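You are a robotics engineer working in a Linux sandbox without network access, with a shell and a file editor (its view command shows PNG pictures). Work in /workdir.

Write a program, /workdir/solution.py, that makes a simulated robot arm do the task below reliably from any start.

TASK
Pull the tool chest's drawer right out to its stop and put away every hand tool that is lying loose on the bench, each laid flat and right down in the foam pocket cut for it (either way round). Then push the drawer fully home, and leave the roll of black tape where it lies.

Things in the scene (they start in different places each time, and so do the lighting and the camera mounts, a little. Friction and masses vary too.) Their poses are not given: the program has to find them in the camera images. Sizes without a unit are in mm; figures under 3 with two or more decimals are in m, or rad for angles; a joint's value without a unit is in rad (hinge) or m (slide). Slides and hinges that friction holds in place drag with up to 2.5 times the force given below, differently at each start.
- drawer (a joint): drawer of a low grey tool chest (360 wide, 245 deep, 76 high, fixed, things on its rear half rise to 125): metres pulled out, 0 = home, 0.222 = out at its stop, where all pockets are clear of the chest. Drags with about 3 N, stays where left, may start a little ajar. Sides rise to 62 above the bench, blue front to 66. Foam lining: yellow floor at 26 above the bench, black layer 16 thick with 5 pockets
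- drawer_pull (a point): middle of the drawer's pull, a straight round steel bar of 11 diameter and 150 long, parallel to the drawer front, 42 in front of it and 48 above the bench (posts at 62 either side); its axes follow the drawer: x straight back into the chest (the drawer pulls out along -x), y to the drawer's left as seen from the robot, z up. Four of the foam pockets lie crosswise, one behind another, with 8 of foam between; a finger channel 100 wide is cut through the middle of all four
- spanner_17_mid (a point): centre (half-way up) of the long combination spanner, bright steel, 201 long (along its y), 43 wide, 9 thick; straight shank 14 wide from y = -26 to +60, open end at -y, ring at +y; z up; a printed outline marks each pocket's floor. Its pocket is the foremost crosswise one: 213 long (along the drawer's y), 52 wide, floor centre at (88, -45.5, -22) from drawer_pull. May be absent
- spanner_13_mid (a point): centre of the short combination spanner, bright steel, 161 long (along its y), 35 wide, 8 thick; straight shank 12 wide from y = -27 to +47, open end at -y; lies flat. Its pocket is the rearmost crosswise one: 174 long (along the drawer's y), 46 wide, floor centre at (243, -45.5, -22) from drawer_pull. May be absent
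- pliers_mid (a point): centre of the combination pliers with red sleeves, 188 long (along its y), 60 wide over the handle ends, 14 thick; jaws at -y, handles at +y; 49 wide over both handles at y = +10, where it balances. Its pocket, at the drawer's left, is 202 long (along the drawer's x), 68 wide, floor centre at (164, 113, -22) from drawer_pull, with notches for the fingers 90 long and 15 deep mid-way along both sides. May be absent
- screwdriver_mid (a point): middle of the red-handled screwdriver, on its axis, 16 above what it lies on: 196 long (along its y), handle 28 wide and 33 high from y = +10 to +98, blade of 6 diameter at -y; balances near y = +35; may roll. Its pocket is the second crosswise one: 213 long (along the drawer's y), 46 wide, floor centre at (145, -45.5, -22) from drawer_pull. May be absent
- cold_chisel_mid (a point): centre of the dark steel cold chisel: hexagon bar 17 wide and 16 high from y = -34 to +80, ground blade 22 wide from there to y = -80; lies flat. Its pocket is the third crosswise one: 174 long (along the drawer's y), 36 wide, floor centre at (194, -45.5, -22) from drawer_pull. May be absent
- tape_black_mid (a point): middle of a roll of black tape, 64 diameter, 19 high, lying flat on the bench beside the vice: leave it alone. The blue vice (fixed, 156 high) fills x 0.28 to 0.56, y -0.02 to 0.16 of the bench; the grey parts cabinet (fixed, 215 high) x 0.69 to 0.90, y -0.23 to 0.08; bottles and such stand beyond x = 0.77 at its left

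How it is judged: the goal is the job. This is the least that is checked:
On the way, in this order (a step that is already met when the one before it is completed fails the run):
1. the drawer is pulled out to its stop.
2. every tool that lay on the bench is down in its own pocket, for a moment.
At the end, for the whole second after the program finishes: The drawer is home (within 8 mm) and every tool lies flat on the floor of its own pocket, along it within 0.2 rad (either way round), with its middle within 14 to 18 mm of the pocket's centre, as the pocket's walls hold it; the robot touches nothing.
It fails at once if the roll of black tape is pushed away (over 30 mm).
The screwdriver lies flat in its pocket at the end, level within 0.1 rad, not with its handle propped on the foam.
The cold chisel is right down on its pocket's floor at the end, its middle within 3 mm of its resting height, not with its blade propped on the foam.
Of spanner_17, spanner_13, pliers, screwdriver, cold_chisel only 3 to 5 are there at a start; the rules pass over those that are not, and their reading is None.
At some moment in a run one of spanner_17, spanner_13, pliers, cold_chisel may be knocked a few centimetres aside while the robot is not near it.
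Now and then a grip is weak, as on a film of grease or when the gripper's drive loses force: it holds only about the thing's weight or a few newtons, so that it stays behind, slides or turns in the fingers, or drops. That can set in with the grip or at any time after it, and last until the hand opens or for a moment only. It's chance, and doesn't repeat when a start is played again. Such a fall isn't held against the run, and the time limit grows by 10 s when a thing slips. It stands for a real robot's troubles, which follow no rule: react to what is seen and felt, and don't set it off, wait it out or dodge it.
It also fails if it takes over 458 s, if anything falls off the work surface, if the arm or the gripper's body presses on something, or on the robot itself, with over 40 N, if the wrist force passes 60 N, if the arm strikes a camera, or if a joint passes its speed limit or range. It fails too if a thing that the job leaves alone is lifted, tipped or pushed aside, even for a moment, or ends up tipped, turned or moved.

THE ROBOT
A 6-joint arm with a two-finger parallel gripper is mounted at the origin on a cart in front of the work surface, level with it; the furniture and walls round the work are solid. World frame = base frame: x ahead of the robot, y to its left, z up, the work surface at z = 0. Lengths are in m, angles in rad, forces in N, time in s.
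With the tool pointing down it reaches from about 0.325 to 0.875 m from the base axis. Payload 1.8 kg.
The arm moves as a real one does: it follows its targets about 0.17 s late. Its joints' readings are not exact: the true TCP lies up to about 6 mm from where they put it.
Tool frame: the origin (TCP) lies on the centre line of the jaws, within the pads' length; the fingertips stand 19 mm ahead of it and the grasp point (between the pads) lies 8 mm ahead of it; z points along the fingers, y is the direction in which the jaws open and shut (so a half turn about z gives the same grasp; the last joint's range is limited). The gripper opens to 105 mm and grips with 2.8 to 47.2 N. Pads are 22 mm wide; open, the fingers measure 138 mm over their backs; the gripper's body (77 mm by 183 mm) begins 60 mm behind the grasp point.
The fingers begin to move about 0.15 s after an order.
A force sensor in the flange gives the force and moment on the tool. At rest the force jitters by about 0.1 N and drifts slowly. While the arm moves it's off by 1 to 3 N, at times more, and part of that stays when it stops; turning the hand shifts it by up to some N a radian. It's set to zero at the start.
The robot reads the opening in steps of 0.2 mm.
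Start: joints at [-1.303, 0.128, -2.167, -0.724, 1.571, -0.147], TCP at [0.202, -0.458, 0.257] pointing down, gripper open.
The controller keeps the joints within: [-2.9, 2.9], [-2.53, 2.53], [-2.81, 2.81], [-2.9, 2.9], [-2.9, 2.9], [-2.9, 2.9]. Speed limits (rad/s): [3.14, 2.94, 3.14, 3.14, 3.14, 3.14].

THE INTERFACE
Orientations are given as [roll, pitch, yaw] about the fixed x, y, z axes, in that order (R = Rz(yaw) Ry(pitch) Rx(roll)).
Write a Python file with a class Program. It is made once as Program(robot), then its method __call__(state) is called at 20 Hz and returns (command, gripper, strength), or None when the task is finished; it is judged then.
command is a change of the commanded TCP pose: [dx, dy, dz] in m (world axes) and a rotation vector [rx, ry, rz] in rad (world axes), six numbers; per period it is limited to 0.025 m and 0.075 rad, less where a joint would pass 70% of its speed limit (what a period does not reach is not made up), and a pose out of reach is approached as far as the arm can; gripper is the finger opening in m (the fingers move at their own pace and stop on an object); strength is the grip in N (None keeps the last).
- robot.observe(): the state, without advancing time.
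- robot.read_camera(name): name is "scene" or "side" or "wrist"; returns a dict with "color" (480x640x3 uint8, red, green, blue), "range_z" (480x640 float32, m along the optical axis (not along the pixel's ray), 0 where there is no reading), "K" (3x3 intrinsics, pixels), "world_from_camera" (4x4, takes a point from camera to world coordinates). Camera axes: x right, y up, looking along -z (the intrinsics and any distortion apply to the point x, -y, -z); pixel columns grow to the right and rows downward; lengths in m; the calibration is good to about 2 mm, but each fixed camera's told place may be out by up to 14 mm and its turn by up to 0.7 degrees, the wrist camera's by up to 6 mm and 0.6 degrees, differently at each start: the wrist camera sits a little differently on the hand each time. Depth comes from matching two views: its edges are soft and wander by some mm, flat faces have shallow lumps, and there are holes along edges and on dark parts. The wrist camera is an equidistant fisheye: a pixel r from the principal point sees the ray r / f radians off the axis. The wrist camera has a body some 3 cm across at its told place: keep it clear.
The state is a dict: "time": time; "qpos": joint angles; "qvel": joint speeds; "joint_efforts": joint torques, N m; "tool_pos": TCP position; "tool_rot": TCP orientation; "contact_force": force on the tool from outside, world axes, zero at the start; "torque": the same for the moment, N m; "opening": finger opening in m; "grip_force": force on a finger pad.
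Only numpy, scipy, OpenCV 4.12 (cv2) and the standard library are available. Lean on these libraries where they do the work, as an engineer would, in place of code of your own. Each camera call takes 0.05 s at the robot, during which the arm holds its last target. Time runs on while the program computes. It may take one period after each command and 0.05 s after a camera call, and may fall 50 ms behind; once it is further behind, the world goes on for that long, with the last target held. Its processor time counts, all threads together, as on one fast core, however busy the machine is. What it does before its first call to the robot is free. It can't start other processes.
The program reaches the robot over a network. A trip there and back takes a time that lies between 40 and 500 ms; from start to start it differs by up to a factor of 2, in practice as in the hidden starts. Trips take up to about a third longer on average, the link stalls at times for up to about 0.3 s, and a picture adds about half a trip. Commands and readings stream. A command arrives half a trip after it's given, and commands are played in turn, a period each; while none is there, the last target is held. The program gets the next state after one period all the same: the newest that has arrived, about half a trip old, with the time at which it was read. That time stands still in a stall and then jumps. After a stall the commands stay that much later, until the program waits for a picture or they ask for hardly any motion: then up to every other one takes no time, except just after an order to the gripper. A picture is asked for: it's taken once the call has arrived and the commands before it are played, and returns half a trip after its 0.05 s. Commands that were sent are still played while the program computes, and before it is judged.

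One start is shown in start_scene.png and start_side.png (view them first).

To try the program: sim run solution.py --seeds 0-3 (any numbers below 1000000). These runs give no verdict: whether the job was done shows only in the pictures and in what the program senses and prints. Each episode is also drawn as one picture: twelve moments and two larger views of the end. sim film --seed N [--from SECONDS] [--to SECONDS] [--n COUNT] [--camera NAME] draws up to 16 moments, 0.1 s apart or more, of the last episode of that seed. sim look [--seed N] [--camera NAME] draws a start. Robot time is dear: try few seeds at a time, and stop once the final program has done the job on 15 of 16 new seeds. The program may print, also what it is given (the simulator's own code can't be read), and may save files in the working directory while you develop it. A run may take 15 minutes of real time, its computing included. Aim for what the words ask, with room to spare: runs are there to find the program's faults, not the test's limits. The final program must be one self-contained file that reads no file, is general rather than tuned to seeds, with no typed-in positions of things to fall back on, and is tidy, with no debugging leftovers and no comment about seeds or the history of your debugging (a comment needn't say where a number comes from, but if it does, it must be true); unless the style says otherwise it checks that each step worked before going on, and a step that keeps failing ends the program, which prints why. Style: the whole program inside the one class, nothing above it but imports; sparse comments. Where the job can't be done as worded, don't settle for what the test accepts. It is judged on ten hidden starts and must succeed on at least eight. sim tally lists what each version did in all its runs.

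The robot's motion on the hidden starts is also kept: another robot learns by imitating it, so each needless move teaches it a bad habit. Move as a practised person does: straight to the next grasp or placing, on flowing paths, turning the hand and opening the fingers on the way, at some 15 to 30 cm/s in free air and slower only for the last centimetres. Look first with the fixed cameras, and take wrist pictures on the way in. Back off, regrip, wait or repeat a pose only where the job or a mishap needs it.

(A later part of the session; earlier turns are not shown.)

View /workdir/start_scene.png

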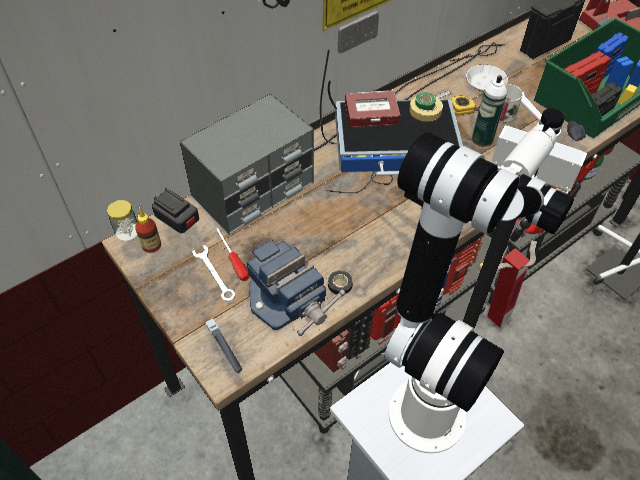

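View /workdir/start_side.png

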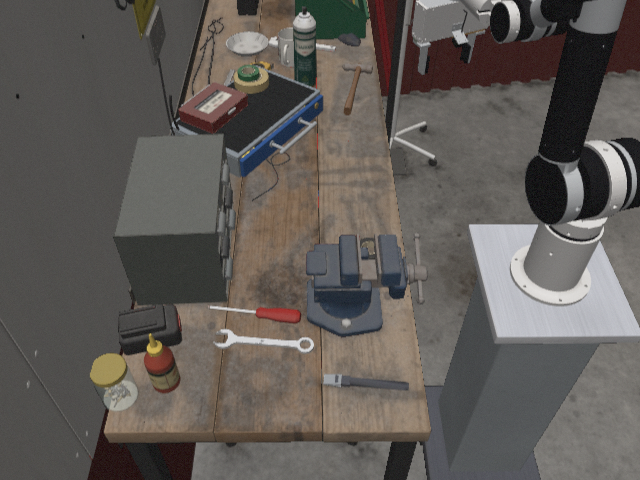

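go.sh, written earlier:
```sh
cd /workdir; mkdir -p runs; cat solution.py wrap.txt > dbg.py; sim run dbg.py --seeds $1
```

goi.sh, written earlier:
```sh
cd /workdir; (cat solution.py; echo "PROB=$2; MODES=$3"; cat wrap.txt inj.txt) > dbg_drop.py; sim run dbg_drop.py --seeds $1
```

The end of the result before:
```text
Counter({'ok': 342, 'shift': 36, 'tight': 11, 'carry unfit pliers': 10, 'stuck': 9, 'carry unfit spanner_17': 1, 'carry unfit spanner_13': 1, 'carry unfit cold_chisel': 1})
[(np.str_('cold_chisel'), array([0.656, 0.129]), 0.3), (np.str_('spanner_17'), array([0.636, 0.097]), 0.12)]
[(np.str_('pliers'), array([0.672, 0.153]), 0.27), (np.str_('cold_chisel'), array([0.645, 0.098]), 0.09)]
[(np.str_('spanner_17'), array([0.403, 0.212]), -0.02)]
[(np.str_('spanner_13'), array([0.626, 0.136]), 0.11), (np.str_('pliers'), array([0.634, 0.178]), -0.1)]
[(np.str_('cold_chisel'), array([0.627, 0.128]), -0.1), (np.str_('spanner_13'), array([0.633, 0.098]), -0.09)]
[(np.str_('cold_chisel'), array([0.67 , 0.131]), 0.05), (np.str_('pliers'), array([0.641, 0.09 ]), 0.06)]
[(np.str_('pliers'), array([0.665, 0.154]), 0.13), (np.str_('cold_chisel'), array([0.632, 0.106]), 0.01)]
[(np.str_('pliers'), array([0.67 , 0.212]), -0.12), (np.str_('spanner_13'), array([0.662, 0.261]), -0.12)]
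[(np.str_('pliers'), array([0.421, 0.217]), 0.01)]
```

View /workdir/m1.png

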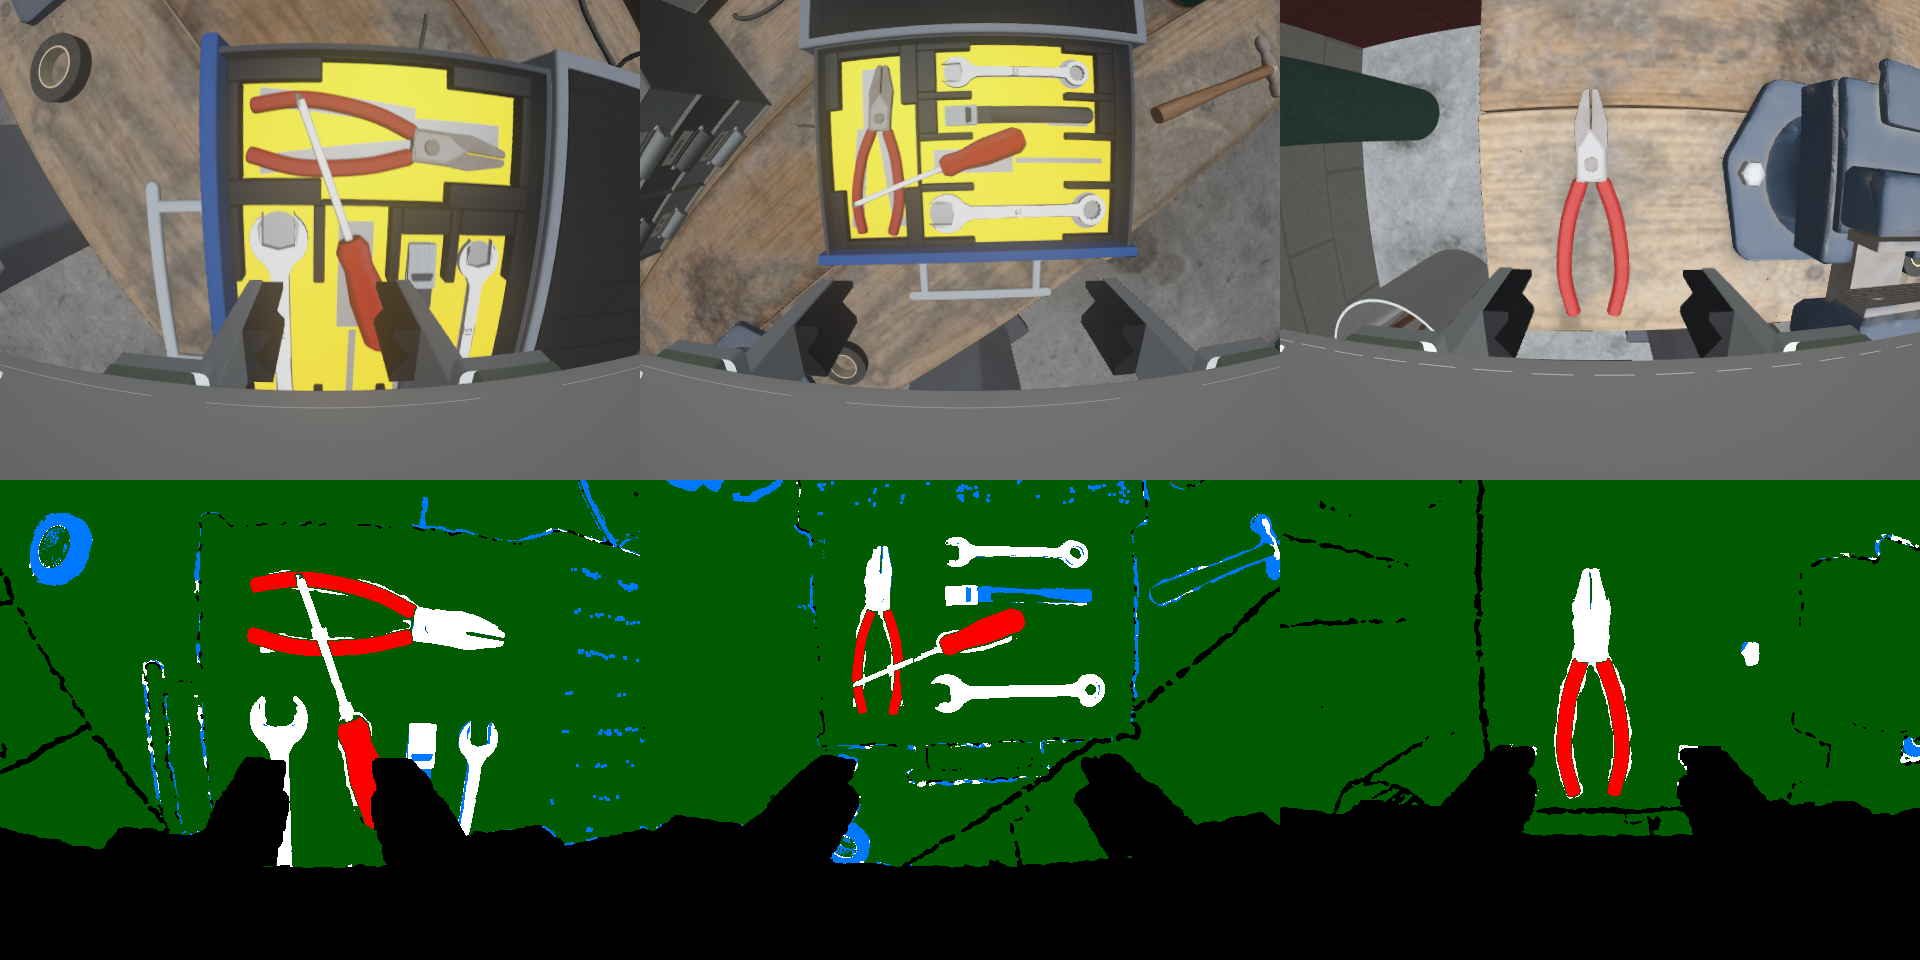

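```bash
cd /workdir; cat >> inj.txt <<'E'
    if 'unfit' in MODES:
        def plan_shift(s, *a): return None
        def plan_grasp(s, t, p):
            m = s.models[t.kind]; g = m.grip.copy()
            if t.kind not in s.tried:
                c = {'pliers': np.random.choice([-.03, .04]), 'screwdriver': np.random.choice([-.06, .025]), 'cold_chisel': -.05, 'spanner_17': .045, 'spanner_13': -.045}[t.kind]
                m.grip[:] = c, 1, 1, c - .02, c + .02
            s.g = Base.plan_grasp(s, t, p); m.grip[:] = g
            if len(p) != len(s.obstacles()): s.tried = s.tried | {t.kind}
            return s.g
        tried = set()
E
sh goi.sh 12-13 1.0 "['weak']"; sh goi.sh 14-15 0.0 "['unfit']"
```

```text
seed 12: ran (72.56 s, 2.19 s of it while the program computed)
  peaks (forces smoothed over 0.04 s; joint_speed as a share of its limit): {'wrist_N': 21.86, 'joint_speed': 0.39}
  printed:
    /workdir/runs/21356_356
    1.5 #3 found spanner_17(634 259 0.0 y0.084 p0.000 s0.90) cold_chisel(642 100 0.0 y0.098 p0.000 s0.89) screwdriver(620 192 0.0 y0.054 p0.000 s0.89) spanner_13(574 -84 0.0 y-0.054 p0.000 s0.89)
    4.9 #4 pull [ 542.7 -397.9] d [ -7.1 -12.3] -0.688 ajar 10.1
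    9.7 #4 slide -211.9 moved 212.9 open 18.9 True
    12.7 #5 found cold_chisel(639 93 0.3 y0.108 p0.006 s0.99)
    14.9 #5 pick True st -4 room 10 w 17.4 op 16.7 tip 1.9 bz -3.2
    15.1 #5 INJECT weak [0.635 0.092 0.051]
    15.6 #5 WEAK 2.8
    18.8 #6 held d along -0.6 across -0.0 rise 0.2 yaw -0.003 pitch -0.002 op 16.7 drawer 0.5 -1.6 0.003
    20.9 #7 check cold_chisel ok al -0.6 ac 0.3 z 0.3 yaw 0.000 p 0.006 s 0.81
    23.9 #8 found spanner_13(594 -89 -0.1 y-0.056 p0.008 s0.92)
    26.1 #8 pick True st 0 room 19 w 11.5 op 10.7 tip 1.5 bz -2.9
    27.4 #8 INJECT weak [ 0.561 -0.262  0.139]
    27.8 #8 WEAK 2.8
    29.1 #9 held d along -0.0 across 0.0 rise 0.0 yaw -0.003 pitch -0.001 op 10.5 drawer -0.1 1.1 0.002
    31.2 #10 check spanner_13 ok al -1.2 ac 0.7 z -0.2 yaw -0.002 p 0.006 s 0.72
    35.4 #11 found spanner_17(664 261 -0.1 y0.053 p0.011 s0.88)
    37.6 #11 pick True st 0 room 18 w 13.8 op 13.7 tip 1.5 bz -3.5
    38.8 #11 INJECT weak [0.642 0.221 0.213]
    39.2 #11 WEAK 2.8
    42.0 #12 held d along 1.3 across -0.0 rise 0.2 yaw -0.003 pitch -0.001 op 13.7 drawer 0.7 -0.4 -0.001
    44.1 #13 check spanner_17 ok al 0.5 ac 2.3 z -0.1 yaw 0.008 p 0.010 s 0.70
    47.8 #14 found screwdriver(617 186 0.8 y0.052 p0.010 s0.98)
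    49.8 #14 pick True st -28 room 30 w 23.1 op 24.9 tip 2.1 bz -3.1
    52.0 #14 INJECT weak [ 0.569 -0.141  0.178]
    52.4 #14 WEAK 2.6
    53.9 #15 held d along -116.6 across 14.5 rise 19.8 yaw 0.190 pitch -0.239 op 25.1 drawer -0.3 0.2 -0.001
    53.9 #15 landing raised 14.0
    56.5 #16 check screwdriver BAD al 0.0 ac 0.0 z 0.0 yaw 0.000 p 0.000 s 0.98
    58.4 #17 found
    58.4 #17 SEARCH screwdriver
    58.4 #17 found
    59.8 #19 found
    59.8 #19 route len 0.12 top 0.30 cpu 0.00
    62.2 #20 found
    62.2 #20 route len 0.45 top 0.30 cpu 0.00
    65.1 #21 found
    65.1 #21 route len 0.38 top 0.30 cpu 0.00
    67.7 #22 found
    67.7 #22 route len 0.55 top 0.30 cpu 0.00
    71.1 #23 found
    Stopped: the screwdriver is nowhere to be seen
seed 13: ran (78.84 s, 2.83 s of it while the program computed)
  peaks (forces smoothed over 0.04 s; joint_speed as a share of its limit): {'wrist_N': 47.34, 'joint_speed': 0.39}
  printed:
    /workdir/runs/21356_983
    1.0 #3 found screwdriver(425 283 0.0 y-0.000 p0.000 s0.95) spanner_13(627 171 0.0 y-0.012 p0.000 s0.94) pliers(646 254 0.0 y-0.105 p0.000 s0.91) cold_chisel(639 87 0.0 y0.108 p0.000 s0.86)
    4.2 #4 pull [ 562.8 -405.9] d [ 5.9 10.1] -0.677 ajar 1.8
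    8.9 #4 slide -220.2 moved 221.4 open 15.7 True
    11.8 #5 found cold_chisel(638 92 0.3 y0.122 p0.006 s0.99)
    13.8 #5 pick True st -4 room 10 w 17.4 op 16.7 tip 1.9 bz -2.5
    16.1 #5 INJECT weak [ 0.569 -0.207  0.174]
    16.4 #5 WEAK 2.8
    17.6 #6 held d along -1.5 across -0.0 rise -0.6 yaw -0.010 pitch -0.002 op 16.7 drawer 0.8 -2.4 0.003
    19.4 #7 check cold_chisel ok al -0.9 ac 0.0 z 0.3 yaw 0.001 p 0.007 s 0.82
    23.3 #8 found spanner_13(626 176 -0.2 y-0.007 p0.008 s0.90)
    25.4 #8 pick True st 0 room 22 w 11.5 op 10.5 tip 1.4 bz -2.7
    27.5 #8 INJECT weak [ 0.582 -0.174  0.176]
    27.8 #8 WEAK 2.8
    29.2 #9 held d along -0.4 across 0.0 rise -0.1 yaw -0.010 pitch -0.003 op 10.5 drawer -0.2 -0.0 -0.001
    31.2 #10 check spanner_13 ok al 0.5 ac 0.6 z -0.1 yaw 0.002 p 0.006 s 0.74
    35.2 #11 found pliers(661 254 0.5 y-0.101 p0.001 s0.83)
    37.2 #11 pick True st -3 room 23 w 50.0 op 47.0 tip 2.0 bz -3.0
    37.9 #11 INJECT weak [0.658 0.254 0.143]
    38.1 #11 WEAK 2.7
    41.1 #12 held d along -21.6 across -1.0 rise 5.7 yaw 0.052 pitch -1.138 op 44.8 drawer 0.2 -0.6 -0.000
    42.3 #12 DROPPED pliers [ 0.635 -0.322  0.   ]
    42.5 #12 DESCENT ABORTED
    42.5 #12 DROPPED pliers [ 0.635 -0.322  0.   ]
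    43.6 #13 found pliers(584 -276 29.4 y-0.550 p-0.018 s0.73)
    44.7 #14 found pliers(588 -277 32.2 y-0.531 p-0.058 s0.72)
    47.2 #14 SHIFT None
    47.2 #14 pick True st 25 room 5 w 33.4 op 24.9 tip 33.0 bz -2.7
    48.7 #15 held d along -4.3 across -0.9 rise -1.4 yaw 0.030 pitch -0.010 op 24.7 drawer 0.3 0.0 -0.002
    50.8 #16 check pliers ok al 1.5 ac -0.2 z 0.6 yaw -0.023 p -0.011 s 0.54
    54.4 #17 found screwdriver(424 287 0.7 y0.009 p0.010 s0.90)
    56.3 #17 pick True st -28 room 50 w 23.1 op 24.9 tip 2.0 bz -1.7
    59.6 #17 INJECT weak [ 0.492 -0.351  0.174]
    59.9 #17 WEAK 2.6
    60.5 #18 held d along 3.3 across 2.4 rise 47.2 yaw 0.076 pitch 1.000 op 25.1 drawer -0.7 0.5 0.002
    60.5 #18 landing raised 8.0
    63.4 #19 check screwdriver BAD al -6.2 ac -0.5 z 8.6 yaw -0.083 p -0.194 s 0.54
    65.0 #20 found screwdriver(455 -421 42.8 y0.828 p-0.215 s0.87)
    66.8 #20 pick True st -27 room 11 w 23.1 op 25.3 tip 52.8 bz -2.6
    68.0 #21 held d along -0.7 across -0.3 rise 0.4 yaw -0.013 pitch -0.211 op 25.3 drawer -0.2 0.1 0.000
    70.3 #22 check screwdriver ok al 3.9 ac 1.6 z 1.2 yaw 0.023 p 0.010 s 0.86
    72.0 #23 check cold_chisel ok al -1.0 ac -1.7 z 0.0 yaw -0.020 p 0.011 s 0.72
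    72.0 #23 check spanner_13 ok al 5.2 ac 5.7 z -0.8 yaw -0.036 p 0.013 s 0.75
    72.0 #23 check pliers ok al 4.1 ac 0.6 z 0.1 yaw -0.022 p -0.001 s 0.88
    72.0 #23 check screwdriver ok al 3.3 ac 0.9 z 0.5 yaw 0.026 p 0.004 s 0.79
    76.4 #23 slide 222.0 moved 222.3 open 13.3 True
    77.4 #24 pull [ 564.2 -407.8] d [-0.3  0.1] -0.674 ajar -0.7
    Put away: cold_chisel, spanner_13, pliers, screwdriver.
seed 12 drawn, picture: /workdir/pics/film_30_12.png
seed 13 drawn, picture: /workdir/pics/film_30_13.png
2 run
seed 14: ran (35.72 s, 2.88 s of it while the program computed)
  peaks (forces smoothed over 0.04 s; joint_speed as a share of its limit): {'wrist_N': 20.94, 'joint_speed': 0.39}
  printed:
    /workdir/runs/21486_634
    1.0 #3 found spanner_13(431 269 0.0 y0.066 p0.000 s0.94) spanner_17(654 254 0.0 y0.027 p0.000 s0.89) cold_chisel(646 170 0.0 y-0.109 p0.000 s0.81) pliers(645 96 0.0 y0.020 p0.000 s0.78) screwdriver(583 -75 0.0 y0.038 p0.000 s0.77)
    4.4 #4 pull [ 547.5 -410.9] d [-7.7  0.3] -0.6 ajar 19.2
    8.2 #4 slide -202.8 moved 203.8 open 10.9 True
    11.5 #5 found cold_chisel(643 171 0.3 y-0.107 p0.006 s0.98)
    13.5 #5 pick True st -50 room 16 w 17.3 op 16.7 tip 1.6 bz -2.3
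    13.5 #5 route len 0.88 top 0.26 cpu 0.03
    17.8 #6 held d along -1.2 across -0.1 rise -1.3 yaw -0.003 pitch -0.008 op 16.7 drawer 0.7 -1.4 -0.002
    17.8 #6 landing raised 16.0
    19.9 #7 check cold_chisel BAD al -2.4 ac -1.1 z 3.6 yaw -0.020 p 0.009 s 0.57
    21.2 #8 found
    21.2 #8 SEARCH cold_chisel
    21.2 #8 found
    22.2 #10 found spanner_13(421 281 0.0 y0.062 p0.000 s0.94) spanner_17(657 255 0.0 y0.022 p0.000 s0.89) pliers(647 97 0.0 y0.015 p0.000 s0.80) screwdriver(583 -72 0.0 y0.037 p0.000 s0.77)
    22.2 #10 route len 0.11 top 0.30 cpu 0.00
    24.8 #11 found
    24.8 #11 route len 0.50 top 0.30 cpu 0.00
    27.7 #12 found screwdriver(589 -81 -0.1 y0.044 p-0.001 s0.95) pliers(643 98 0.2 y0.044 p-0.001 s0.93) spanner_17(651 255 -0.5 y0.003 p0.012 s0.63) spanner_13(427 272 -0.4 y0.053 p0.016 s0.59)
    27.7 #12 route len 0.41 top 0.30 cpu 0.00
    30.5 #13 found pliers(643 102 -1.9 y0.079 p0.003 s0.51)
    30.5 #13 route len 0.57 top 0.30 cpu 0.00
    33.9 #14 found pliers(644 99 -0.0 y0.036 p-0.002 s0.91) spanner_13(427 273 -0.6 y0.062 p0.011 s0.89) screwdriver(590 -81 -0.2 y0.073 p0.016 s0.76) spanner_17(651 257 -0.1 y0.012 p0.011 s0.72)
    Stopped: the cold_chisel is nowhere to be seen
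seed 15: ran (68.93 s, 2.41 s of it while the program computed)
  peaks (forces smoothed over 0.04 s; joint_speed as a share of its limit): {'wrist_N': 29.03, 'joint_speed': 0.41}
  printed:
    /workdir/runs/21486_860
    1.6 #3 found screwdriver(423 303 0.0 y0.029 p0.000 s0.91) pliers(622 167 0.0 y-0.082 p0.000 s0.90) spanner_17(645 265 0.0 y0.108 p0.000 s0.87) cold_chisel(566 -95 0.0 y0.048 p0.000 s0.81)
    5.1 #4 pull [ 547.7 -397.4] d [5.8 1.4] -0.704 ajar 16.4
    9.9 #4 slide -205.6 moved 206.7 open 11.1 True
    12.3 #5 found cold_chisel(591 -87 0.2 y0.066 p0.004 s0.96)
    14.6 #5 pick True st -50 room 12 w 17.3 op 16.7 tip 1.5 bz -2.3
    17.7 #6 held d along -2.0 across -0.4 rise -0.4 yaw -0.009 pitch -0.005 op 16.7 drawer -0.7 -3.6 0.003
    17.7 #6 landing raised 16.0
    20.0 #7 check cold_chisel BAD al -5.2 ac -1.4 z 3.3 yaw -0.026 p 0.015 s 0.77
    21.5 #8 found cold_chisel(511 -433 26.2 y0.876 p0.005 s0.80)
    25.1 #9 found pliers(644 178 0.3 y-0.051 p0.003 s0.83)
    27.2 #9 pick True st 24 room 13 w 34.1 op 28.3 tip 1.9 bz -3.4
    27.2 #9 route len 0.74 top 0.28 cpu 0.03
    31.1 #10 held d along -0.8 across -0.4 rise -1.6 yaw 0.017 pitch 0.126 op 28.3 drawer none
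    33.6 #11 check pliers ok al -1.0 ac 0.4 z 0.8 yaw 0.003 p -0.004 s 0.54
    37.5 #12 found spanner_17(643 261 -0.1 y0.107 p0.010 s0.87)
    39.6 #12 pick True st 25 room 14 w 13.9 op 13.5 tip 1.7 bz -3.6
    39.6 #12 route len 0.93 top 0.29 cpu 0.03
    44.4 #13 held d along 0.2 across -0.0 rise 0.2 yaw 0.001 pitch 0.006 op 13.5 drawer 1.8 3.3 -0.004
    46.7 #14 check spanner_17 ok al -1.0 ac 2.8 z -0.3 yaw 0.001 p 0.012 s 0.64
    50.7 #15 found screwdriver(420 298 0.5 y0.038 p0.009 s0.79)
    53.0 #15 pick True st 25 room 50 w 5.4 op 4.8 tip 2.4 bz -2.0
    53.0 #15 route len 0.91 top 0.28 cpu 0.02
    57.4 #16 held d along 3.3 across -0.1 rise 0.0 yaw 0.006 pitch 0.009 op 4.8 drawer -0.2 -0.2 0.002
    59.7 #17 check screwdriver ok al -1.5 ac 0.3 z 1.1 yaw 0.007 p 0.008 s 0.61
    61.6 #18 check cold_chisel ok al -5.7 ac -6.2 z 0.1 yaw 0.006 p 0.008 s 0.76
    61.6 #18 check pliers ok al -0.8 ac -1.8 z 0.3 yaw 0.000 p 0.001 s 0.89
    61.6 #18 check spanner_17 ok al -1.8 ac 2.4 z -0.2 yaw -0.000 p 0.009 s 0.68
    61.6 #18 check screwdriver ok al -6.9 ac 0.4 z 0.8 yaw 0.005 p -0.002 s 0.67
    66.2 #18 slide 222.0 moved 222.3 open 13.3 True
    67.4 #19 pull [ 561.2 -407.6] d [0.2 1.5] -0.704 ajar -1.0
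    Put away: cold_chisel, pliers, spanner_17, screwdriver.
seed 14 drawn, picture: /workdir/pics/film_32_14.png
seed 15 drawn, picture: /workdir/pics/film_32_15.png
2 run
```

```bash
cd /workdir && cat -n solution.py | sed -n 1,470p
```

```bash
cd /workdir && cat -n solution.py | sed -n '471,$p' | cut -c1-200 | head -c 29000
```

```bash
cd /workdir && cat wrap.txt inj.txt go.sh goi.sh mv.py rv.py ed.py; ls runs | tail -20
```

```text
     1	from itertools import product
     2	from types import SimpleNamespace as Record
     3	
     4	import cv2
     5	import numpy as np
     6	from scipy.ndimage import gaussian_filter1d, map_coordinates
     7	from scipy.optimize import least_squares, minimize
     8	from scipy.spatial import ConvexHull
     9	from scipy.spatial.transform import Rotation
    10	
    11	
    12	class Program:
    13	    """Opens the chest's drawer, lays each loose tool in its pocket and shuts the drawer."""
    14	
    15	    class Failure(Exception):
    16	        pass
    17	
    18	    DT = 0.05
    19	    SPEED, CREEP, ACCEL, TURN_RATE = 0.28, 0.05, 0.8, 1.2
    20	    TIP, FINGER = 0.019, 0.0165
    21	    HOVER = 0.16
    22	    FLOOR, FOAM, BAR_Z, BAR, STROKE, CHEST_FRONT = 0.026, 0.042, 0.048, 0.011, 0.222, 0.053
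    23	    UP = np.array([0.0, 0.0, 1.0])
    24	    BACKGROUND, RED, BRIGHT, DARK, UNSEEN = range(5)
    25	
    26	    # In mm, along the tool from its middle towards its working end.
    27	    # outline: station, outer half width, inner half width, height of the top.
    28	    # colours: behind a station, the station, ahead of it.
    29	    # grip: the balanced station, the stretch that is fit for placing, the stretch that can be held at all.
    30	    # pocket: x, y, size in x, size in y, in the frame of the drawer's pull.
    31	    TOOLS = {
    32	        "spanner_17": dict(
    33	            outline=[(-100.5, 3, 0, 9), (-93, 13.5, 0, 9), (-90, 15, 7, 9), (-84, 17, 10, 9),
    34	                     (-76, 16, 8, 9), (-73, 15, 0, 9), (-68, 12.3, 0, 9), (-60, 6.7, 0, 9),
    35	                     (52, 7, 0, 8.3), (60, 9.8, 0, 8), (68, 17, 0, 8), (73, 19.5, 0, 8),
    36	                     (76, 20.6, 9, 7.7), (84, 21, 11.5, 7.7), (92, 18.5, 12, 6), (100.5, 12, 11, 4)],
    37	            colours=(BRIGHT, 0, BRIGHT), grip=(0, -36, 36, -88, 84), pocket=(88, -45.5, 52, 213)),
    38	        "spanner_13": dict(
    39	            outline=[(-80.5, 2.5, 0, 7.5), (-74.5, 11, 0, 7.5), (-72, 12, 5.5, 7.5), (-67, 13.6, 8, 7.5),
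    40	                     (-61, 13, 6.5, 7.5), (-58.5, 12, 0, 7.5), (-54.5, 10, 0, 7.5), (-47, 5.6, 0, 7.5),
    41	                     (42, 5.8, 0, 7.1), (48, 8, 0, 7), (54.5, 13.8, 0, 7), (58.5, 15.8, 0, 6.6),
    42	                     (61, 16.6, 7, 6.5), (67, 17, 9, 6.3), (74, 15, 9.6, 5), (80.5, 9.6, 9, 3)],
    43	            colours=(BRIGHT, 0, BRIGHT), grip=(0, -36, 30, -70, 68), pocket=(243, -45.5, 46, 174)),
    44	        "cold_chisel": dict(
    45	            outline=[(-80, 7, 0, 16), (-76, 8.6, 0, 16), (30, 8.7, 0, 15.5), (36, 8.7, 0, 13.6),
    46	                     (46, 8.7, 0, 13.5), (48, 10.7, 0, 13.5), (80, 11, 0, 9.6)],
    47	            colours=(DARK, 47, BRIGHT), grip=(-4, -36, 25, -68, 66), pocket=(194, -45.5, 36, 174)),
    48	        "pliers": dict(
    49	            outline=[(-93, 21.5, 15, 11.5), (-84, 24, 12.5, 11.5), (-68, 27.5, 16, 11.5),
    50	                     (-52, 29, 18, 11.5), (-36, 28, 17, 11.5), (-12, 24.8, 13.5, 11.5),
    51	                     (4, 20.5, 8.5, 11.3), (20, 14.7, 3, 11), (25, 11, 0, 11.8), (68, 11.3, 0, 11),
    52	                     (84, 7.3, 0, 10.2), (93, 4, 0, 9)],
    53	            colours=(RED, 23, BRIGHT), grip=(-3, -7, 1, -66, 60), pocket=(164, 113, 202, 68)),
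    54	        "screwdriver": dict(
    55	            outline=[(-97, 8, 0, 26), (-88, 13.4, 0, 28.5), (-70, 13.9, 0, 28), (-54, 13.6, 0, 26.2),
    56	                     (-46, 12.9, 0, 25), (-30, 10, 0, 22.4), (-22, 9.4, 0, 22), (-14, 10.3, 0, 22.5),
    57	                     (-6, 8, 0, 19.5), (-4, 2.7, 0, 12.5), (96, 2.7, 0, 8.3)],
    58	            colours=(RED, -5, BRIGHT), grip=(-28, -36, -17, -82, 40), pocket=(145, -45.5, 46, 213)),
    59	    }
    60	    FINGER_CUTS = [(163.5, -45.5, 219, 100), (164, 113, 90, 98)]
    61	
    62	    # Blocks in mm: x from, x to, y from, y to, top. Bench frame: vice, cabinet, bottles.
    63	    FURNITURE = [(335, 545, -15, 155, 20), (280, 520, 12, 131, 124), (345, 470, 15, 127, 156),
    64	                 (470, 534, 35, 102, 134), (280, 320, -20, 160, 140),
    65	                 (701, 900, -60, 74, 215), (706, 900, -230, -60, 215), (690, 701, -40, 35, 175),
    66	                 (697, 706, -185, -122, 175), (765, 900, 74, 300, 170)]
    67	    # Frame of the pull, drawer open: bar, posts, front, sides, chest, things on the chest.
    68	    CHEST = [(-6, 6, -76, 76, 54), (0, 42, 56, 68, 56), (0, 42, -68, -56, 56), (42, 54, -178, 178, 66),
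    69	             (54, 276, 166, 177, 62), (54, 276, -177, -166, 62), (276, 523, -180, 180, 76),
    70	             (385, 523, -180, 180, 125)]
    71	    BENCH = (0.29, 0.86, -0.62, 0.37)
    72	
    73	    def __init__(self, robot):
    74	        self.robot = robot
    75	        self.models = {kind: self.build_model(**spec) for kind, spec in self.TOOLS.items()}
    76	        self.cuts = np.array([s["pocket"] for s in self.TOOLS.values()] + self.FINGER_CUTS) / 1000
    77	        self.rays = {}
    78	        self.drawer = None
    79	        self.loose, self.stowed, self.hemmed = {}, {}, {}
    80	        self.opening, self.strength = 0.105, 20.0
    81	        self.bench_z, self.depth_scale = 0.0, 1.0
    82	        self.steps = self.job()
    83	
    84	    def __call__(self, state):
    85	        self.state = state
    86	        try:
    87	            return next(self.steps), self.opening, self.strength
    88	        except StopIteration:
    89	            return None
    90	        except self.Failure as failure:
    91	            print(f"Stopped: {failure}")
    92	            return None
    93	
    94	    # ---------------------------------------------------------------- the job
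    95	
    96	    def job(self):
    97	        self.survey()
    98	        yield from self.open_drawer()
    99	        tries = dict.fromkeys(self.TOOLS, 0)
   100	        while self.loose or not (yield from self.check_drawer()):
   101	            kind = self.next_tool()
   102	            tries[kind] += 1
   103	            if tries[kind] > 7:
   104	                raise self.Failure(f"the {kind} keeps failing to get into its pocket")
   105	            yield from self.stow(kind)
   106	        yield from self.close_drawer()
   107	        print(f"Put away: {', '.join(self.stowed)}.")
   108	
   109	    def survey(self):
   110	        self.pos = np.array(self.state["tool_pos"], float)
   111	        self.yaw = float(self.state["tool_rot"][2])
   112	        self.last_move = -np.inf
   113	        self.calibrate()
   114	        views = [self.look("side"), self.look("scene")]
   115	        self.drawer = self.sight_drawer(views[0])
   116	        self.loose = self.find_tools(views, list(self.TOOLS))
   117	        if not self.loose:
   118	            raise self.Failure("no tools are to be seen on the bench")
   119	
   120	    def next_tool(self):
   121	        """Nearest first, but the chisel, which can roll off, leads, and the screwdriver, which rolls in its pocket, is last."""
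   122	        def rank(tool):
   123	            return (self.hemmed.get(tool.kind, 0), tool.kind != "cold_chisel", tool.kind == "screwdriver",
   124	                    np.linalg.norm(tool.pos[:2] - self.pos[:2]))
   125	
   126	        return min(self.loose.values(), key=rank).kind
   127	
   128	    def open_drawer(self):
   129	        self.opening = 0.034
   130	        for _ in range(3):
   131	            yield from self.move([self.drawer.pos + 0.14 * self.UP], self.bar_yaw())
   132	            ajar = self.locate_pull(self.look())
   133	            if (yield from self.slide_drawer(ajar - self.STROKE)):
   134	                return
   135	        raise self.Failure("the drawer does not come out to its stop")
   136	
   137	    def check_drawer(self):
   138	        """Looks over all pockets on the way to the pull."""
   139	        above = self.drawer.pos + [*self.turn([0.04, -0.02], self.drawer.yaw), self.HOVER + 0.01]
   140	        yield from self.travel(above, self.bar_yaw(), 0.034)
   141	        view = self.look()
   142	        self.locate_pockets(view)
   143	        for kind in list(self.stowed):
   144	            self.check_pocket(view, self.stowed.pop(kind), slack=1.5)
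   145	        return not self.loose
   146	
   147	    def close_drawer(self):
   148	        ajar = self.STROKE
   149	        for _ in range(3):
   150	            yield from self.slide_drawer(ajar)
   151	            yield from self.move([self.drawer.pos + 0.14 * self.UP], self.yaw)
   152	            ajar = self.locate_pull(self.look())
   153	            if ajar < 0.004:
   154	                return
   155	        raise self.Failure("the drawer does not go home")
   156	
   157	    def slide_drawer(self, stroke):
   158	        """Runs the drawer to an end stop. The grip is light, so the stop just prises the fingers apart."""
   159	        way = np.sign(stroke) * self.heading(self.drawer.yaw)
   160	        bar = self.drawer.pos + (self.BAR_Z + 0.008) * self.UP
   161	        self.opening = 0.034
   162	        if not (yield from self.descend([bar + 0.06 * self.UP, bar], self.bar_yaw())):
   163	            return False
   164	        yield from self.close_fingers(10.0)
   165	        arrived = False
   166	        if abs(self.state["opening"] - self.BAR) < 0.005:
   167	            idle = self.state["contact_force"] @ way
   168	            start = np.array(self.state["tool_pos"])
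   169	            if stroke < 0:
   170	                self.pos = start.copy()
   171	            push = abs(stroke) + 0.004
   172	            for _ in range(5):
   173	                yield from self.move([self.here() + push * way], self.yaw, speed=0.2, creep_end=0.012)
   174	                yield from self.settle()
   175	                prised = (self.state["opening"] - self.BAR) / 2
   176	                moved = (self.state["tool_pos"] - start) @ way - prised
   177	                short = abs(stroke) - moved
   178	                blocked = idle - self.state["contact_force"] @ way > 13
   179	                if blocked or (prised > 0.001 and short < 0.0015):
   180	                    arrived = short < 0.008
   181	                    break
   182	                push = max(short, 0.002) + 0.002
   183	            self.drawer.pos = self.drawer.pos + moved * way
   184	        self.opening = max(self.state["opening"] + 0.012, 0.03)
   185	        yield from self.move([np.array([*self.state["tool_pos"][:2], self.here()[2]])], self.yaw)
   186	        yield from self.hold(3)
   187	        return arrived
   188	
   189	    def stow(self, kind):
   190	        """One try at a tool. Whatever goes wrong, the tool stays on the list of loose ones."""
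   191	        tool = yield from self.approach(kind)
   192	        if tool and self.in_pocket(tool):
   193	            self.stowed[tool.kind] = self.loose.pop(tool.kind)
   194	        elif tool and (yield from self.pick(tool)):
   195	            yield from self.place(tool)
   196	
   197	    def approach(self, kind):
   198	        """Brings the hand over the tool and returns it as the wrist camera sees it, if it is there."""
   199	        expected = self.loose[kind]
   200	        grasp = self.plan_grasp(expected, self.obstacles())
   201	        hover = grasp.pos - 0.02 * self.heading(grasp.yaw)
   202	        hover[2] = self.HOVER + max(expected.pos[2], 0)
   203	        yield from self.travel(self.viewpoint(hover, grasp.yaw, grasp.opening), grasp.yaw, grasp.opening)
   204	        view = self.look()
   205	        self.locate_pockets(view)
   206	        # From afar the two spanners can be taken for each other.
   207	        alike = [k for k in self.TOOLS if k[:7] == kind[:7] and k not in self.stowed]
   208	        found = self.find_tools([view], alike, expected.pos)
   209	        tool = found.get(kind) or next((t for t in found.values() if self.coincide(t, expected)), None)
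   210	        if not tool:
   211	            yield from self.search(kind, view)
   212	            return None
   213	        del self.loose[kind]
   214	        if tool.kind in self.loose:
   215	            self.loose[kind] = self.loose[tool.kind]
   216	            self.loose[kind].kind = kind
   217	        self.loose[tool.kind] = tool
   218	        close = (np.linalg.norm(tool.pos[:2] - expected.pos[:2]) < 0.05 and tool.pos[2] - expected.pos[2] < 0.05
   219	                 and abs(np.sin(tool.yaw - grasp.yaw)) < 0.3)
   220	        return tool if close else None
   221	
   222	    def search(self, kind, view):
   223	        """Finds a tool that is not where it was: in the last picture, with the fixed cameras, then from on high."""
   224	        wanted = [k for k in self.TOOLS if k not in self.stowed]
   225	        found = self.find_tools([view], wanted)
   226	        if kind not in found:
   227	            found = self.find_tools([self.look("side"), self.look("scene")], wanted)
   228	        spots = [self.loose[kind].pos, (0.52, 0.05), self.drawer.pos + 0.1 * self.heading(self.drawer.yaw), (0.45, 0.22)]
   229	        while kind not in found and spots:
   230	            x, y = spots.pop(0)[:2]
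   231	            yaw = np.arctan2(y, x)
   232	            yield from self.travel(self.viewpoint(np.array([x, y, 0.3]), yaw, 0.105), yaw, 0.105)
   233	            found = self.find_tools([self.look()], wanted)
   234	        if kind in found:
   235	            self.loose[kind] = found[kind]
   236	        elif self.loose.pop(kind).view.wrist or len(self.loose) + len(self.stowed) < 3:
   237	            raise self.Failure(f"the {kind} is nowhere to be seen")
   238	        else:
   239	            print(f"What looked like the {kind} from afar is not there.")
   240	
   241	    def pick(self, tool):
   242	        points = np.vstack([self.obstacles(), self.clutter(tool.view, tool)])
   243	        grasp = self.plan_grasp(tool, points)
   244	        if grasp.room < 0.001:
   245	            self.hemmed[tool.kind] = self.hemmed.get(tool.kind, 0) + 1
   246	            if self.hemmed[tool.kind] > 2:
   247	                raise self.Failure(f"there is no room to grasp the {tool.kind}")
   248	            return False
   249	        self.opening = grasp.opening
   250	        above = np.array([*grasp.pos[:2], self.here()[2] - 0.03])
   251	        if abs(grasp.yaw - self.yaw) > 0.5:
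   252	            yield from self.travel(self.viewpoint(above, grasp.yaw, grasp.opening), grasp.yaw, grasp.opening)
   253	        if not (yield from self.descend([above, grasp.pos], grasp.yaw, speed=0.2 if grasp.room > 0.009 else 0.12)):
   254	            return False
   255	        yield from self.close_fingers(40.0)
   256	        if not 0.5 * grasp.width < self.state["opening"] < grasp.width + 0.009:
   257	            yield from self.open_fingers(grasp.opening)
   258	            return False
   259	        tool.held, tool.width = self.relative(tool, self.here(), self.yaw), self.state["opening"]
   260	        shift = None if grasp.fit else self.plan_shift(tool, points)
   261	        if shift is not None:
   262	            # Hemmed in, it could only be held off balance: it is slid into the open and taken afresh.
   263	            start, lift = self.here(), 0.006 * self.UP
   264	            yield from self.move([start + lift, start + lift + shift, start + shift], self.yaw, 0.003, speed=0.12)
   265	            yield from self.open_fingers(grasp.opening)
   266	            tool.pos = tool.pos + shift
   267	            return False
   268	        tool.held.sag = 0.0 if grasp.fit else 0.08
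   269	        return True
   270	
   271	    def place(self, tool):
   272	        goal, yaw = self.plan_placing(tool)
   273	        hover = np.array([*goal[:2], self.HOVER + 0.01 + tool.held.sag / 2])
   274	        if not (yield from self.travel(hover, yaw, load=tool)):
   275	            return
   276	        view = self.look()
   277	        if self.dropped(tool):
   278	            return
   279	        self.locate_pockets(view)
   280	        self.measure_held(view, tool)
   281	        goal, yaw = self.plan_placing(tool)
   282	        release = self.state["opening"] + 0.007
   283	        goal = self.clear_landing(goal, yaw, release, self.clutter(view, tool))
   284	
   285	        # A tool that hangs askew touches down with its low end and is swung level about it.
   286	        held = tool.held
   287	        arm = held.along * np.cos(held.yaw) - self.models[tool.kind].length / 2 * np.sign(held.pitch)
   288	        swing = [goal + arm * ((1 - np.cos(a)) * self.heading(yaw + held.yaw) - np.sin(a) * self.UP)
   289	                 for a in (held.pitch, held.pitch / 2) if abs(held.pitch) > 0.2]
   290	        corners = swing + [goal]
   291	        above = np.array([*corners[0][:2], max(self.here()[2] - 0.03, corners[0][2] + 0.01)])
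   292	        landed = yield from self.descend([above] + corners, yaw, 0.022 + abs(arm * np.sin(held.pitch)), load=tool)
   293	        if self.dropped(tool):
   294	            return
   295	        yield from self.open_fingers(release)
   296	        tool.pos, tool.yaw, tool.pitch = self.pocket(tool.kind)[0], yaw + held.yaw, 0.0
   297	        if landed:
   298	            self.check_pocket(self.look(), self.loose.pop(tool.kind))
   299	
   300	    def check_pocket(self, view, tool, slack=1.0):
   301	        seen = self.refine(view, self.label(view), tool)
   302	        good = seen.score > 0.3 and self.in_pocket(seen, slack)
   303	        (self.stowed if good else self.loose)[tool.kind] = seen if seen.score > 0.3 else tool
   304	        return good
   305	
   306	    def in_pocket(self, tool, slack=1.0):
   307	        centre, yaw = self.pocket(tool.kind)
   308	        rise, tilt = (0.005, 0.075) if tool.kind == "screwdriver" else (0.0025, 0.04)
   309	        return (np.linalg.norm(tool.pos[:2] - centre[:2]) < 0.014 and abs(np.sin(tool.yaw - yaw)) < 0.18
   310	                and abs(tool.pos[2] - self.FLOOR) < rise * slack and abs(tool.pitch) < tilt * slack)
   311	
   312	    # ---------------------------------------------------------------- planning
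   313	
   314	    @staticmethod
   315	    def heading(yaw):
   316	        return np.array([np.cos(yaw), np.sin(yaw), 0.0])
   317	
   318	    @staticmethod
   319	    def turn(xy, yaw):
   320	        c, s = np.cos(yaw), np.sin(yaw)
   321	        return np.asarray(xy) @ np.array([[c, s], [-s, c]])
   322	
   323	    def in_drawer(self, xy):
   324	        return self.turn(xy - self.drawer.pos[:2], -self.drawer.yaw)
   325	
   326	    def pocket(self, kind):
   327	        x, y, size_x, size_y = np.array(self.TOOLS[kind]["pocket"]) / 1000
   328	        centre = self.drawer.pos + [*self.turn([x, y], self.drawer.yaw), self.FLOOR]
   329	        return centre, self.drawer.yaw + (np.pi / 2 if size_y > size_x else 0.0)
   330	
   331	    def bar_yaw(self):
   332	        return self.drawer.yaw + np.pi / 2
   333	
   334	    def hand_yaws(self, yaw, pos):
   335	        """The equivalent hand turns that the last joint can reach there, the nearest first."""
   336	        base = np.arctan2(pos[1], pos[0]) - np.arcsin(0.074 / np.hypot(*pos[:2]))
   337	        yaws = [y for y in yaw + np.pi * np.arange(-3, 4) if abs(base - y) < 2.6]
   338	        return sorted(yaws, key=lambda y: abs(y - self.yaw))
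   339	
   340	    def relative(self, tool, pos, yaw):
   341	        along, across = self.turn(tool.pos[:2] - pos[:2], -yaw)
   342	        return Record(along=along, across=across, rise=tool.pos[2] - pos[2], yaw=tool.yaw - yaw,
   343	                      pitch=tool.pitch, sag=0.0)
   344	
   345	    def hand_parts(self, opening):
   346	        """Fingers, body, rear bracket and camera as upright prisms about the TCP: x from, x to, y from, y to, bottom."""
   347	        inner, outer = opening / 2, opening / 2 + self.FINGER
   348	        return np.array([(-0.012, 0.012, inner, outer, -self.TIP), (-0.012, 0.012, -outer, -inner, -self.TIP),
   349	                         (-0.022, 0.022, -0.092, 0.092, 0.058), (-0.056, 0.0, -0.024, 0.024, 0.052),
   350	                         (0.053, 0.083, -0.015, 0.015, 0.119)])
   351	
   352	    def load_parts(self, tool):
   353	        model, held, parts = self.models[tool.kind], tool.held, []
   354	        for piece in np.array_split(model.outline[abs(model.outline[:, 0]) <= model.length / 2], 5):
   355	            ends, half = piece[[0, -1], 0], piece[:, 1].max()
   356	            x0, x1 = sorted(held.along + ends * np.cos(held.yaw) * np.cos(held.pitch))
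   357	            parts.append((x0, x1, -half, half, held.rise + min(ends * np.sin(held.pitch)) - held.sag))
   358	        return np.array(parts)
   359	
   360	    def viewpoint(self, pos, yaw, opening):
   361	        """The nearest place within reach, at or above pos, where the hand is in the clear."""
   362	        reach = np.hypot(*pos[:2])
   363	        pos, points = np.array([*pos[:2] * np.clip(reach, 0.34, 0.8) / reach, pos[2]]), self.obstacles()
   364	        while self.room(pos, yaw, self.hand_parts(opening), points) < 0.02:
   365	            pos[2] += 0.01
   366	        return pos
   367	
   368	    @staticmethod
   369	    def gaps(poses, parts, points):
   370	        """Level distance of each point from each part at each pose (x, y, yaw)."""
   371	        dx, dy = (points[:, k, None] - poses[:, k] for k in (0, 1))
   372	        c, s = np.cos(poses[:, 2]), np.sin(poses[:, 2])
   373	        x, y = (dx * c + dy * s).astype(np.float32), (dy * c - dx * s).astype(np.float32)
   374	        x0, x1, y0, y1 = parts[:, :4].T[..., None, None].astype(np.float32)
   375	        return np.sqrt((x - np.clip(x, x0, x1)) ** 2 + (y - np.clip(y, y0, y1)) ** 2)
   376	
   377	    def room(self, pos, yaw, parts, points):
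   378	        """The least distance, up to 5 cm, from the parts to the points."""
   379	        points = points[(np.abs(points[:, :2] - pos[:2]) < 0.2).all(1) & (points[:, 2] > pos[2] + parts[:, 4].min() - 0.05)]
   380	        level = self.gaps(np.array([[*pos[:2], yaw]]), parts, points)[..., 0]
   381	        return np.hypot(level, np.maximum(parts[:, 4:] + pos[2] - points[:, 2], 0)).min(initial=0.05)
   382	
   383	    def blocks(self):
   384	        """Corners and top of every known block."""
   385	        for blocks, origin, yaw in ((self.FURNITURE, 0.0, 0.0), (self.CHEST, self.drawer.pos[:2], self.drawer.yaw)):
   386	            for x0, x1, y0, y1, top in np.array(blocks) / 1000:
   387	                yield origin + self.turn([(x0, y0), (x1, y0), (x1, y1), (x0, y1)], yaw), top
   388	
   389	    def obstacles(self, spacing=0.008):
   390	        edges = []
   391	        for corners, top in self.blocks():
   392	            for a, b in zip(corners, np.roll(corners, 1, 0)):
   393	                edges.append(np.linspace([*a, top], [*b, top], int(np.linalg.norm(b - a) / spacing) + 2)[1:])
   394	        return np.vstack(edges)
   395	
   396	    def plan_grasp(self, tool, points):
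   397	        """Grasps as near the balance point as the room round the hand allows."""
   398	        model = self.models[tool.kind]
   399	        best, fit_from, fit_to, low, high = model.grip
   400	        axis = self.heading(tool.yaw) * np.cos(tool.pitch) + self.UP * np.sin(tool.pitch)
   401	        options = []
   402	        for station in best + 0.004 * np.arange(-25, 26):
   403	            if not low <= station <= high:
   404	                continue
   405	            under_pads = np.abs(model.outline[:, 0] - station) < 0.011
   406	            width, top = 2 * model.outline[under_pads, 1].max(), model.outline[under_pads, 3].min()
   407	            fit = fit_from - 1e-6 < station < fit_to + 1e-6
   408	            lowest = 0.0015 + 0.012 * abs(np.sin(tool.pitch))
   409	            for yaw, spare, tip in product(self.hand_yaws(tool.yaw, tool.pos), (0.018, 0.008),
   410	                                           (lowest, max(lowest + 0.001, 0.5 * top))):
   411	                cost = (abs(station - best) + 0.06 * (not fit) + 0.02 * abs(yaw - self.yaw)
   412	                        + 2 * (0.018 - spare) + 6 * (tip - lowest))
   413	                options.append(Record(pos=tool.pos + station * axis + (tip + self.TIP) * self.UP, yaw=yaw,
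   414	                                      opening=width + spare, width=width, fit=fit, cost=cost))
   415	        chosen, least = None, np.inf
   416	        for grasp in sorted(options, key=lambda g: g.cost):
   417	            if grasp.cost >= least:
   418	                break
   419	            parts = self.hand_parts(grasp.opening)
   420	            fingers, body = (self.room(grasp.pos, grasp.yaw, p, points) for p in (parts[:2], parts[2:]))
   421	            grasp.room = min(fingers, body)
   422	            cost = grasp.cost + 20 * max(0.004 - fingers, 0) + 12 * max(0.011 - body, 0) + (body < 0.004) / 4
   423	            cost += grasp.room < 0.001
   424	            if cost < least:
   425	                chosen, least = grasp, cost
   426	        return chosen
   427	
   428	    def plan_shift(self, tool, points):
   429	        """The shortest slide over the bench after which the held tool can be grasped at its balance."""
   430	        hand, load = self.hand_parts(self.state["opening"] + 0.012), self.load_parts(tool) * [0.9, 0.9, 0.9, 0.9, 1]
   431	        regrasp = self.here() + (tool.held.along + self.models[tool.kind].grip[0] * np.cos(tool.held.yaw)) * self.heading(self.yaw)
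   432	        for length, angle in product((0.02, 0.035, 0.05, 0.07, 0.1), np.arange(16) * np.pi / 8):
   433	            shift = length * self.heading(angle)
   434	            x, y, z = tool.pos + shift
   435	            way = [self.here() + shift * part for part in np.linspace(0.01 / length, 1, int(length / 0.008))]
   436	            if (z < 0.004 and x > 0.4 and y < 0.3 and self.room(regrasp + shift, self.yaw, hand, points) > 0.012
   437	                    and all(min(self.room(p, self.yaw, hand, points) - 0.003, self.room(p, self.yaw, load, points)) > 0.001
   438	                            for p in way)):
   439	                return shift
   440	        return None
   441	
   442	    def plan_placing(self, tool):
   443	        centre, yaw = self.pocket(tool.kind)
   444	        held, points = tool.held, self.obstacles()
   445	        options = []
   446	        for yaw in self.hand_yaws(yaw - held.yaw, centre):
   447	            along = held.along / np.cos(held.pitch)
   448	            rise = held.rise - held.along * np.tan(held.pitch) * np.sign(np.cos(held.yaw))
   449	            goal = centre - [*self.turn([along, held.across], yaw), rise - 0.0015]
   450	            cramped = self.room(goal, yaw, self.hand_parts(0.0)[2:], points) < 0.01
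   451	            options.append((cramped, goal, yaw))
   452	        return min(options, key=lambda option: option[0])[1:]
   453	
   454	    def clear_landing(self, goal, yaw, opening, clutter):
   455	        """Raises the placing pose until the fingers stop short of whatever is under them."""
   456	        goal = np.array([*goal[:2], max(goal[2], self.FLOOR + self.TIP + 0.002)])
   457	        while self.room(goal, yaw, self.hand_parts(opening), clutter) < 0.001:
   458	            goal[2] += 0.002
   459	        return goal
   460	
   461	    def plan_route(self, goal, yaw, opening, load):
   462	        """A short way to the goal, no higher than the furniture under the hand and its load demands."""
   463	        start, margin, t = self.here(), 0.024, np.linspace(0, 1, 24)[:, None]
   464	        points = self.obstacles(0.02)
   465	        points = points[((points[:, :2] > np.minimum(start, goal)[:2] - 0.17)
   466	                         & (points[:, :2] < np.maximum(start, goal)[:2] + 0.17)).all(1) & (points[:, 2] > 0.04)]
   467	        parts, tops, cabinet = self.hand_parts(opening), np.tile(points[:, 2], (5, 1)), points[:, 2] > 0.17
   468	        tracks, turnings = [(start * 2 / 3 + goal / 3, start / 3 + goal * 2 / 3)], [(0.0, 1.0)]
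   469	        if load:
   470	            # A load may droop, so it gives the cabinet's top a wide berth.
```

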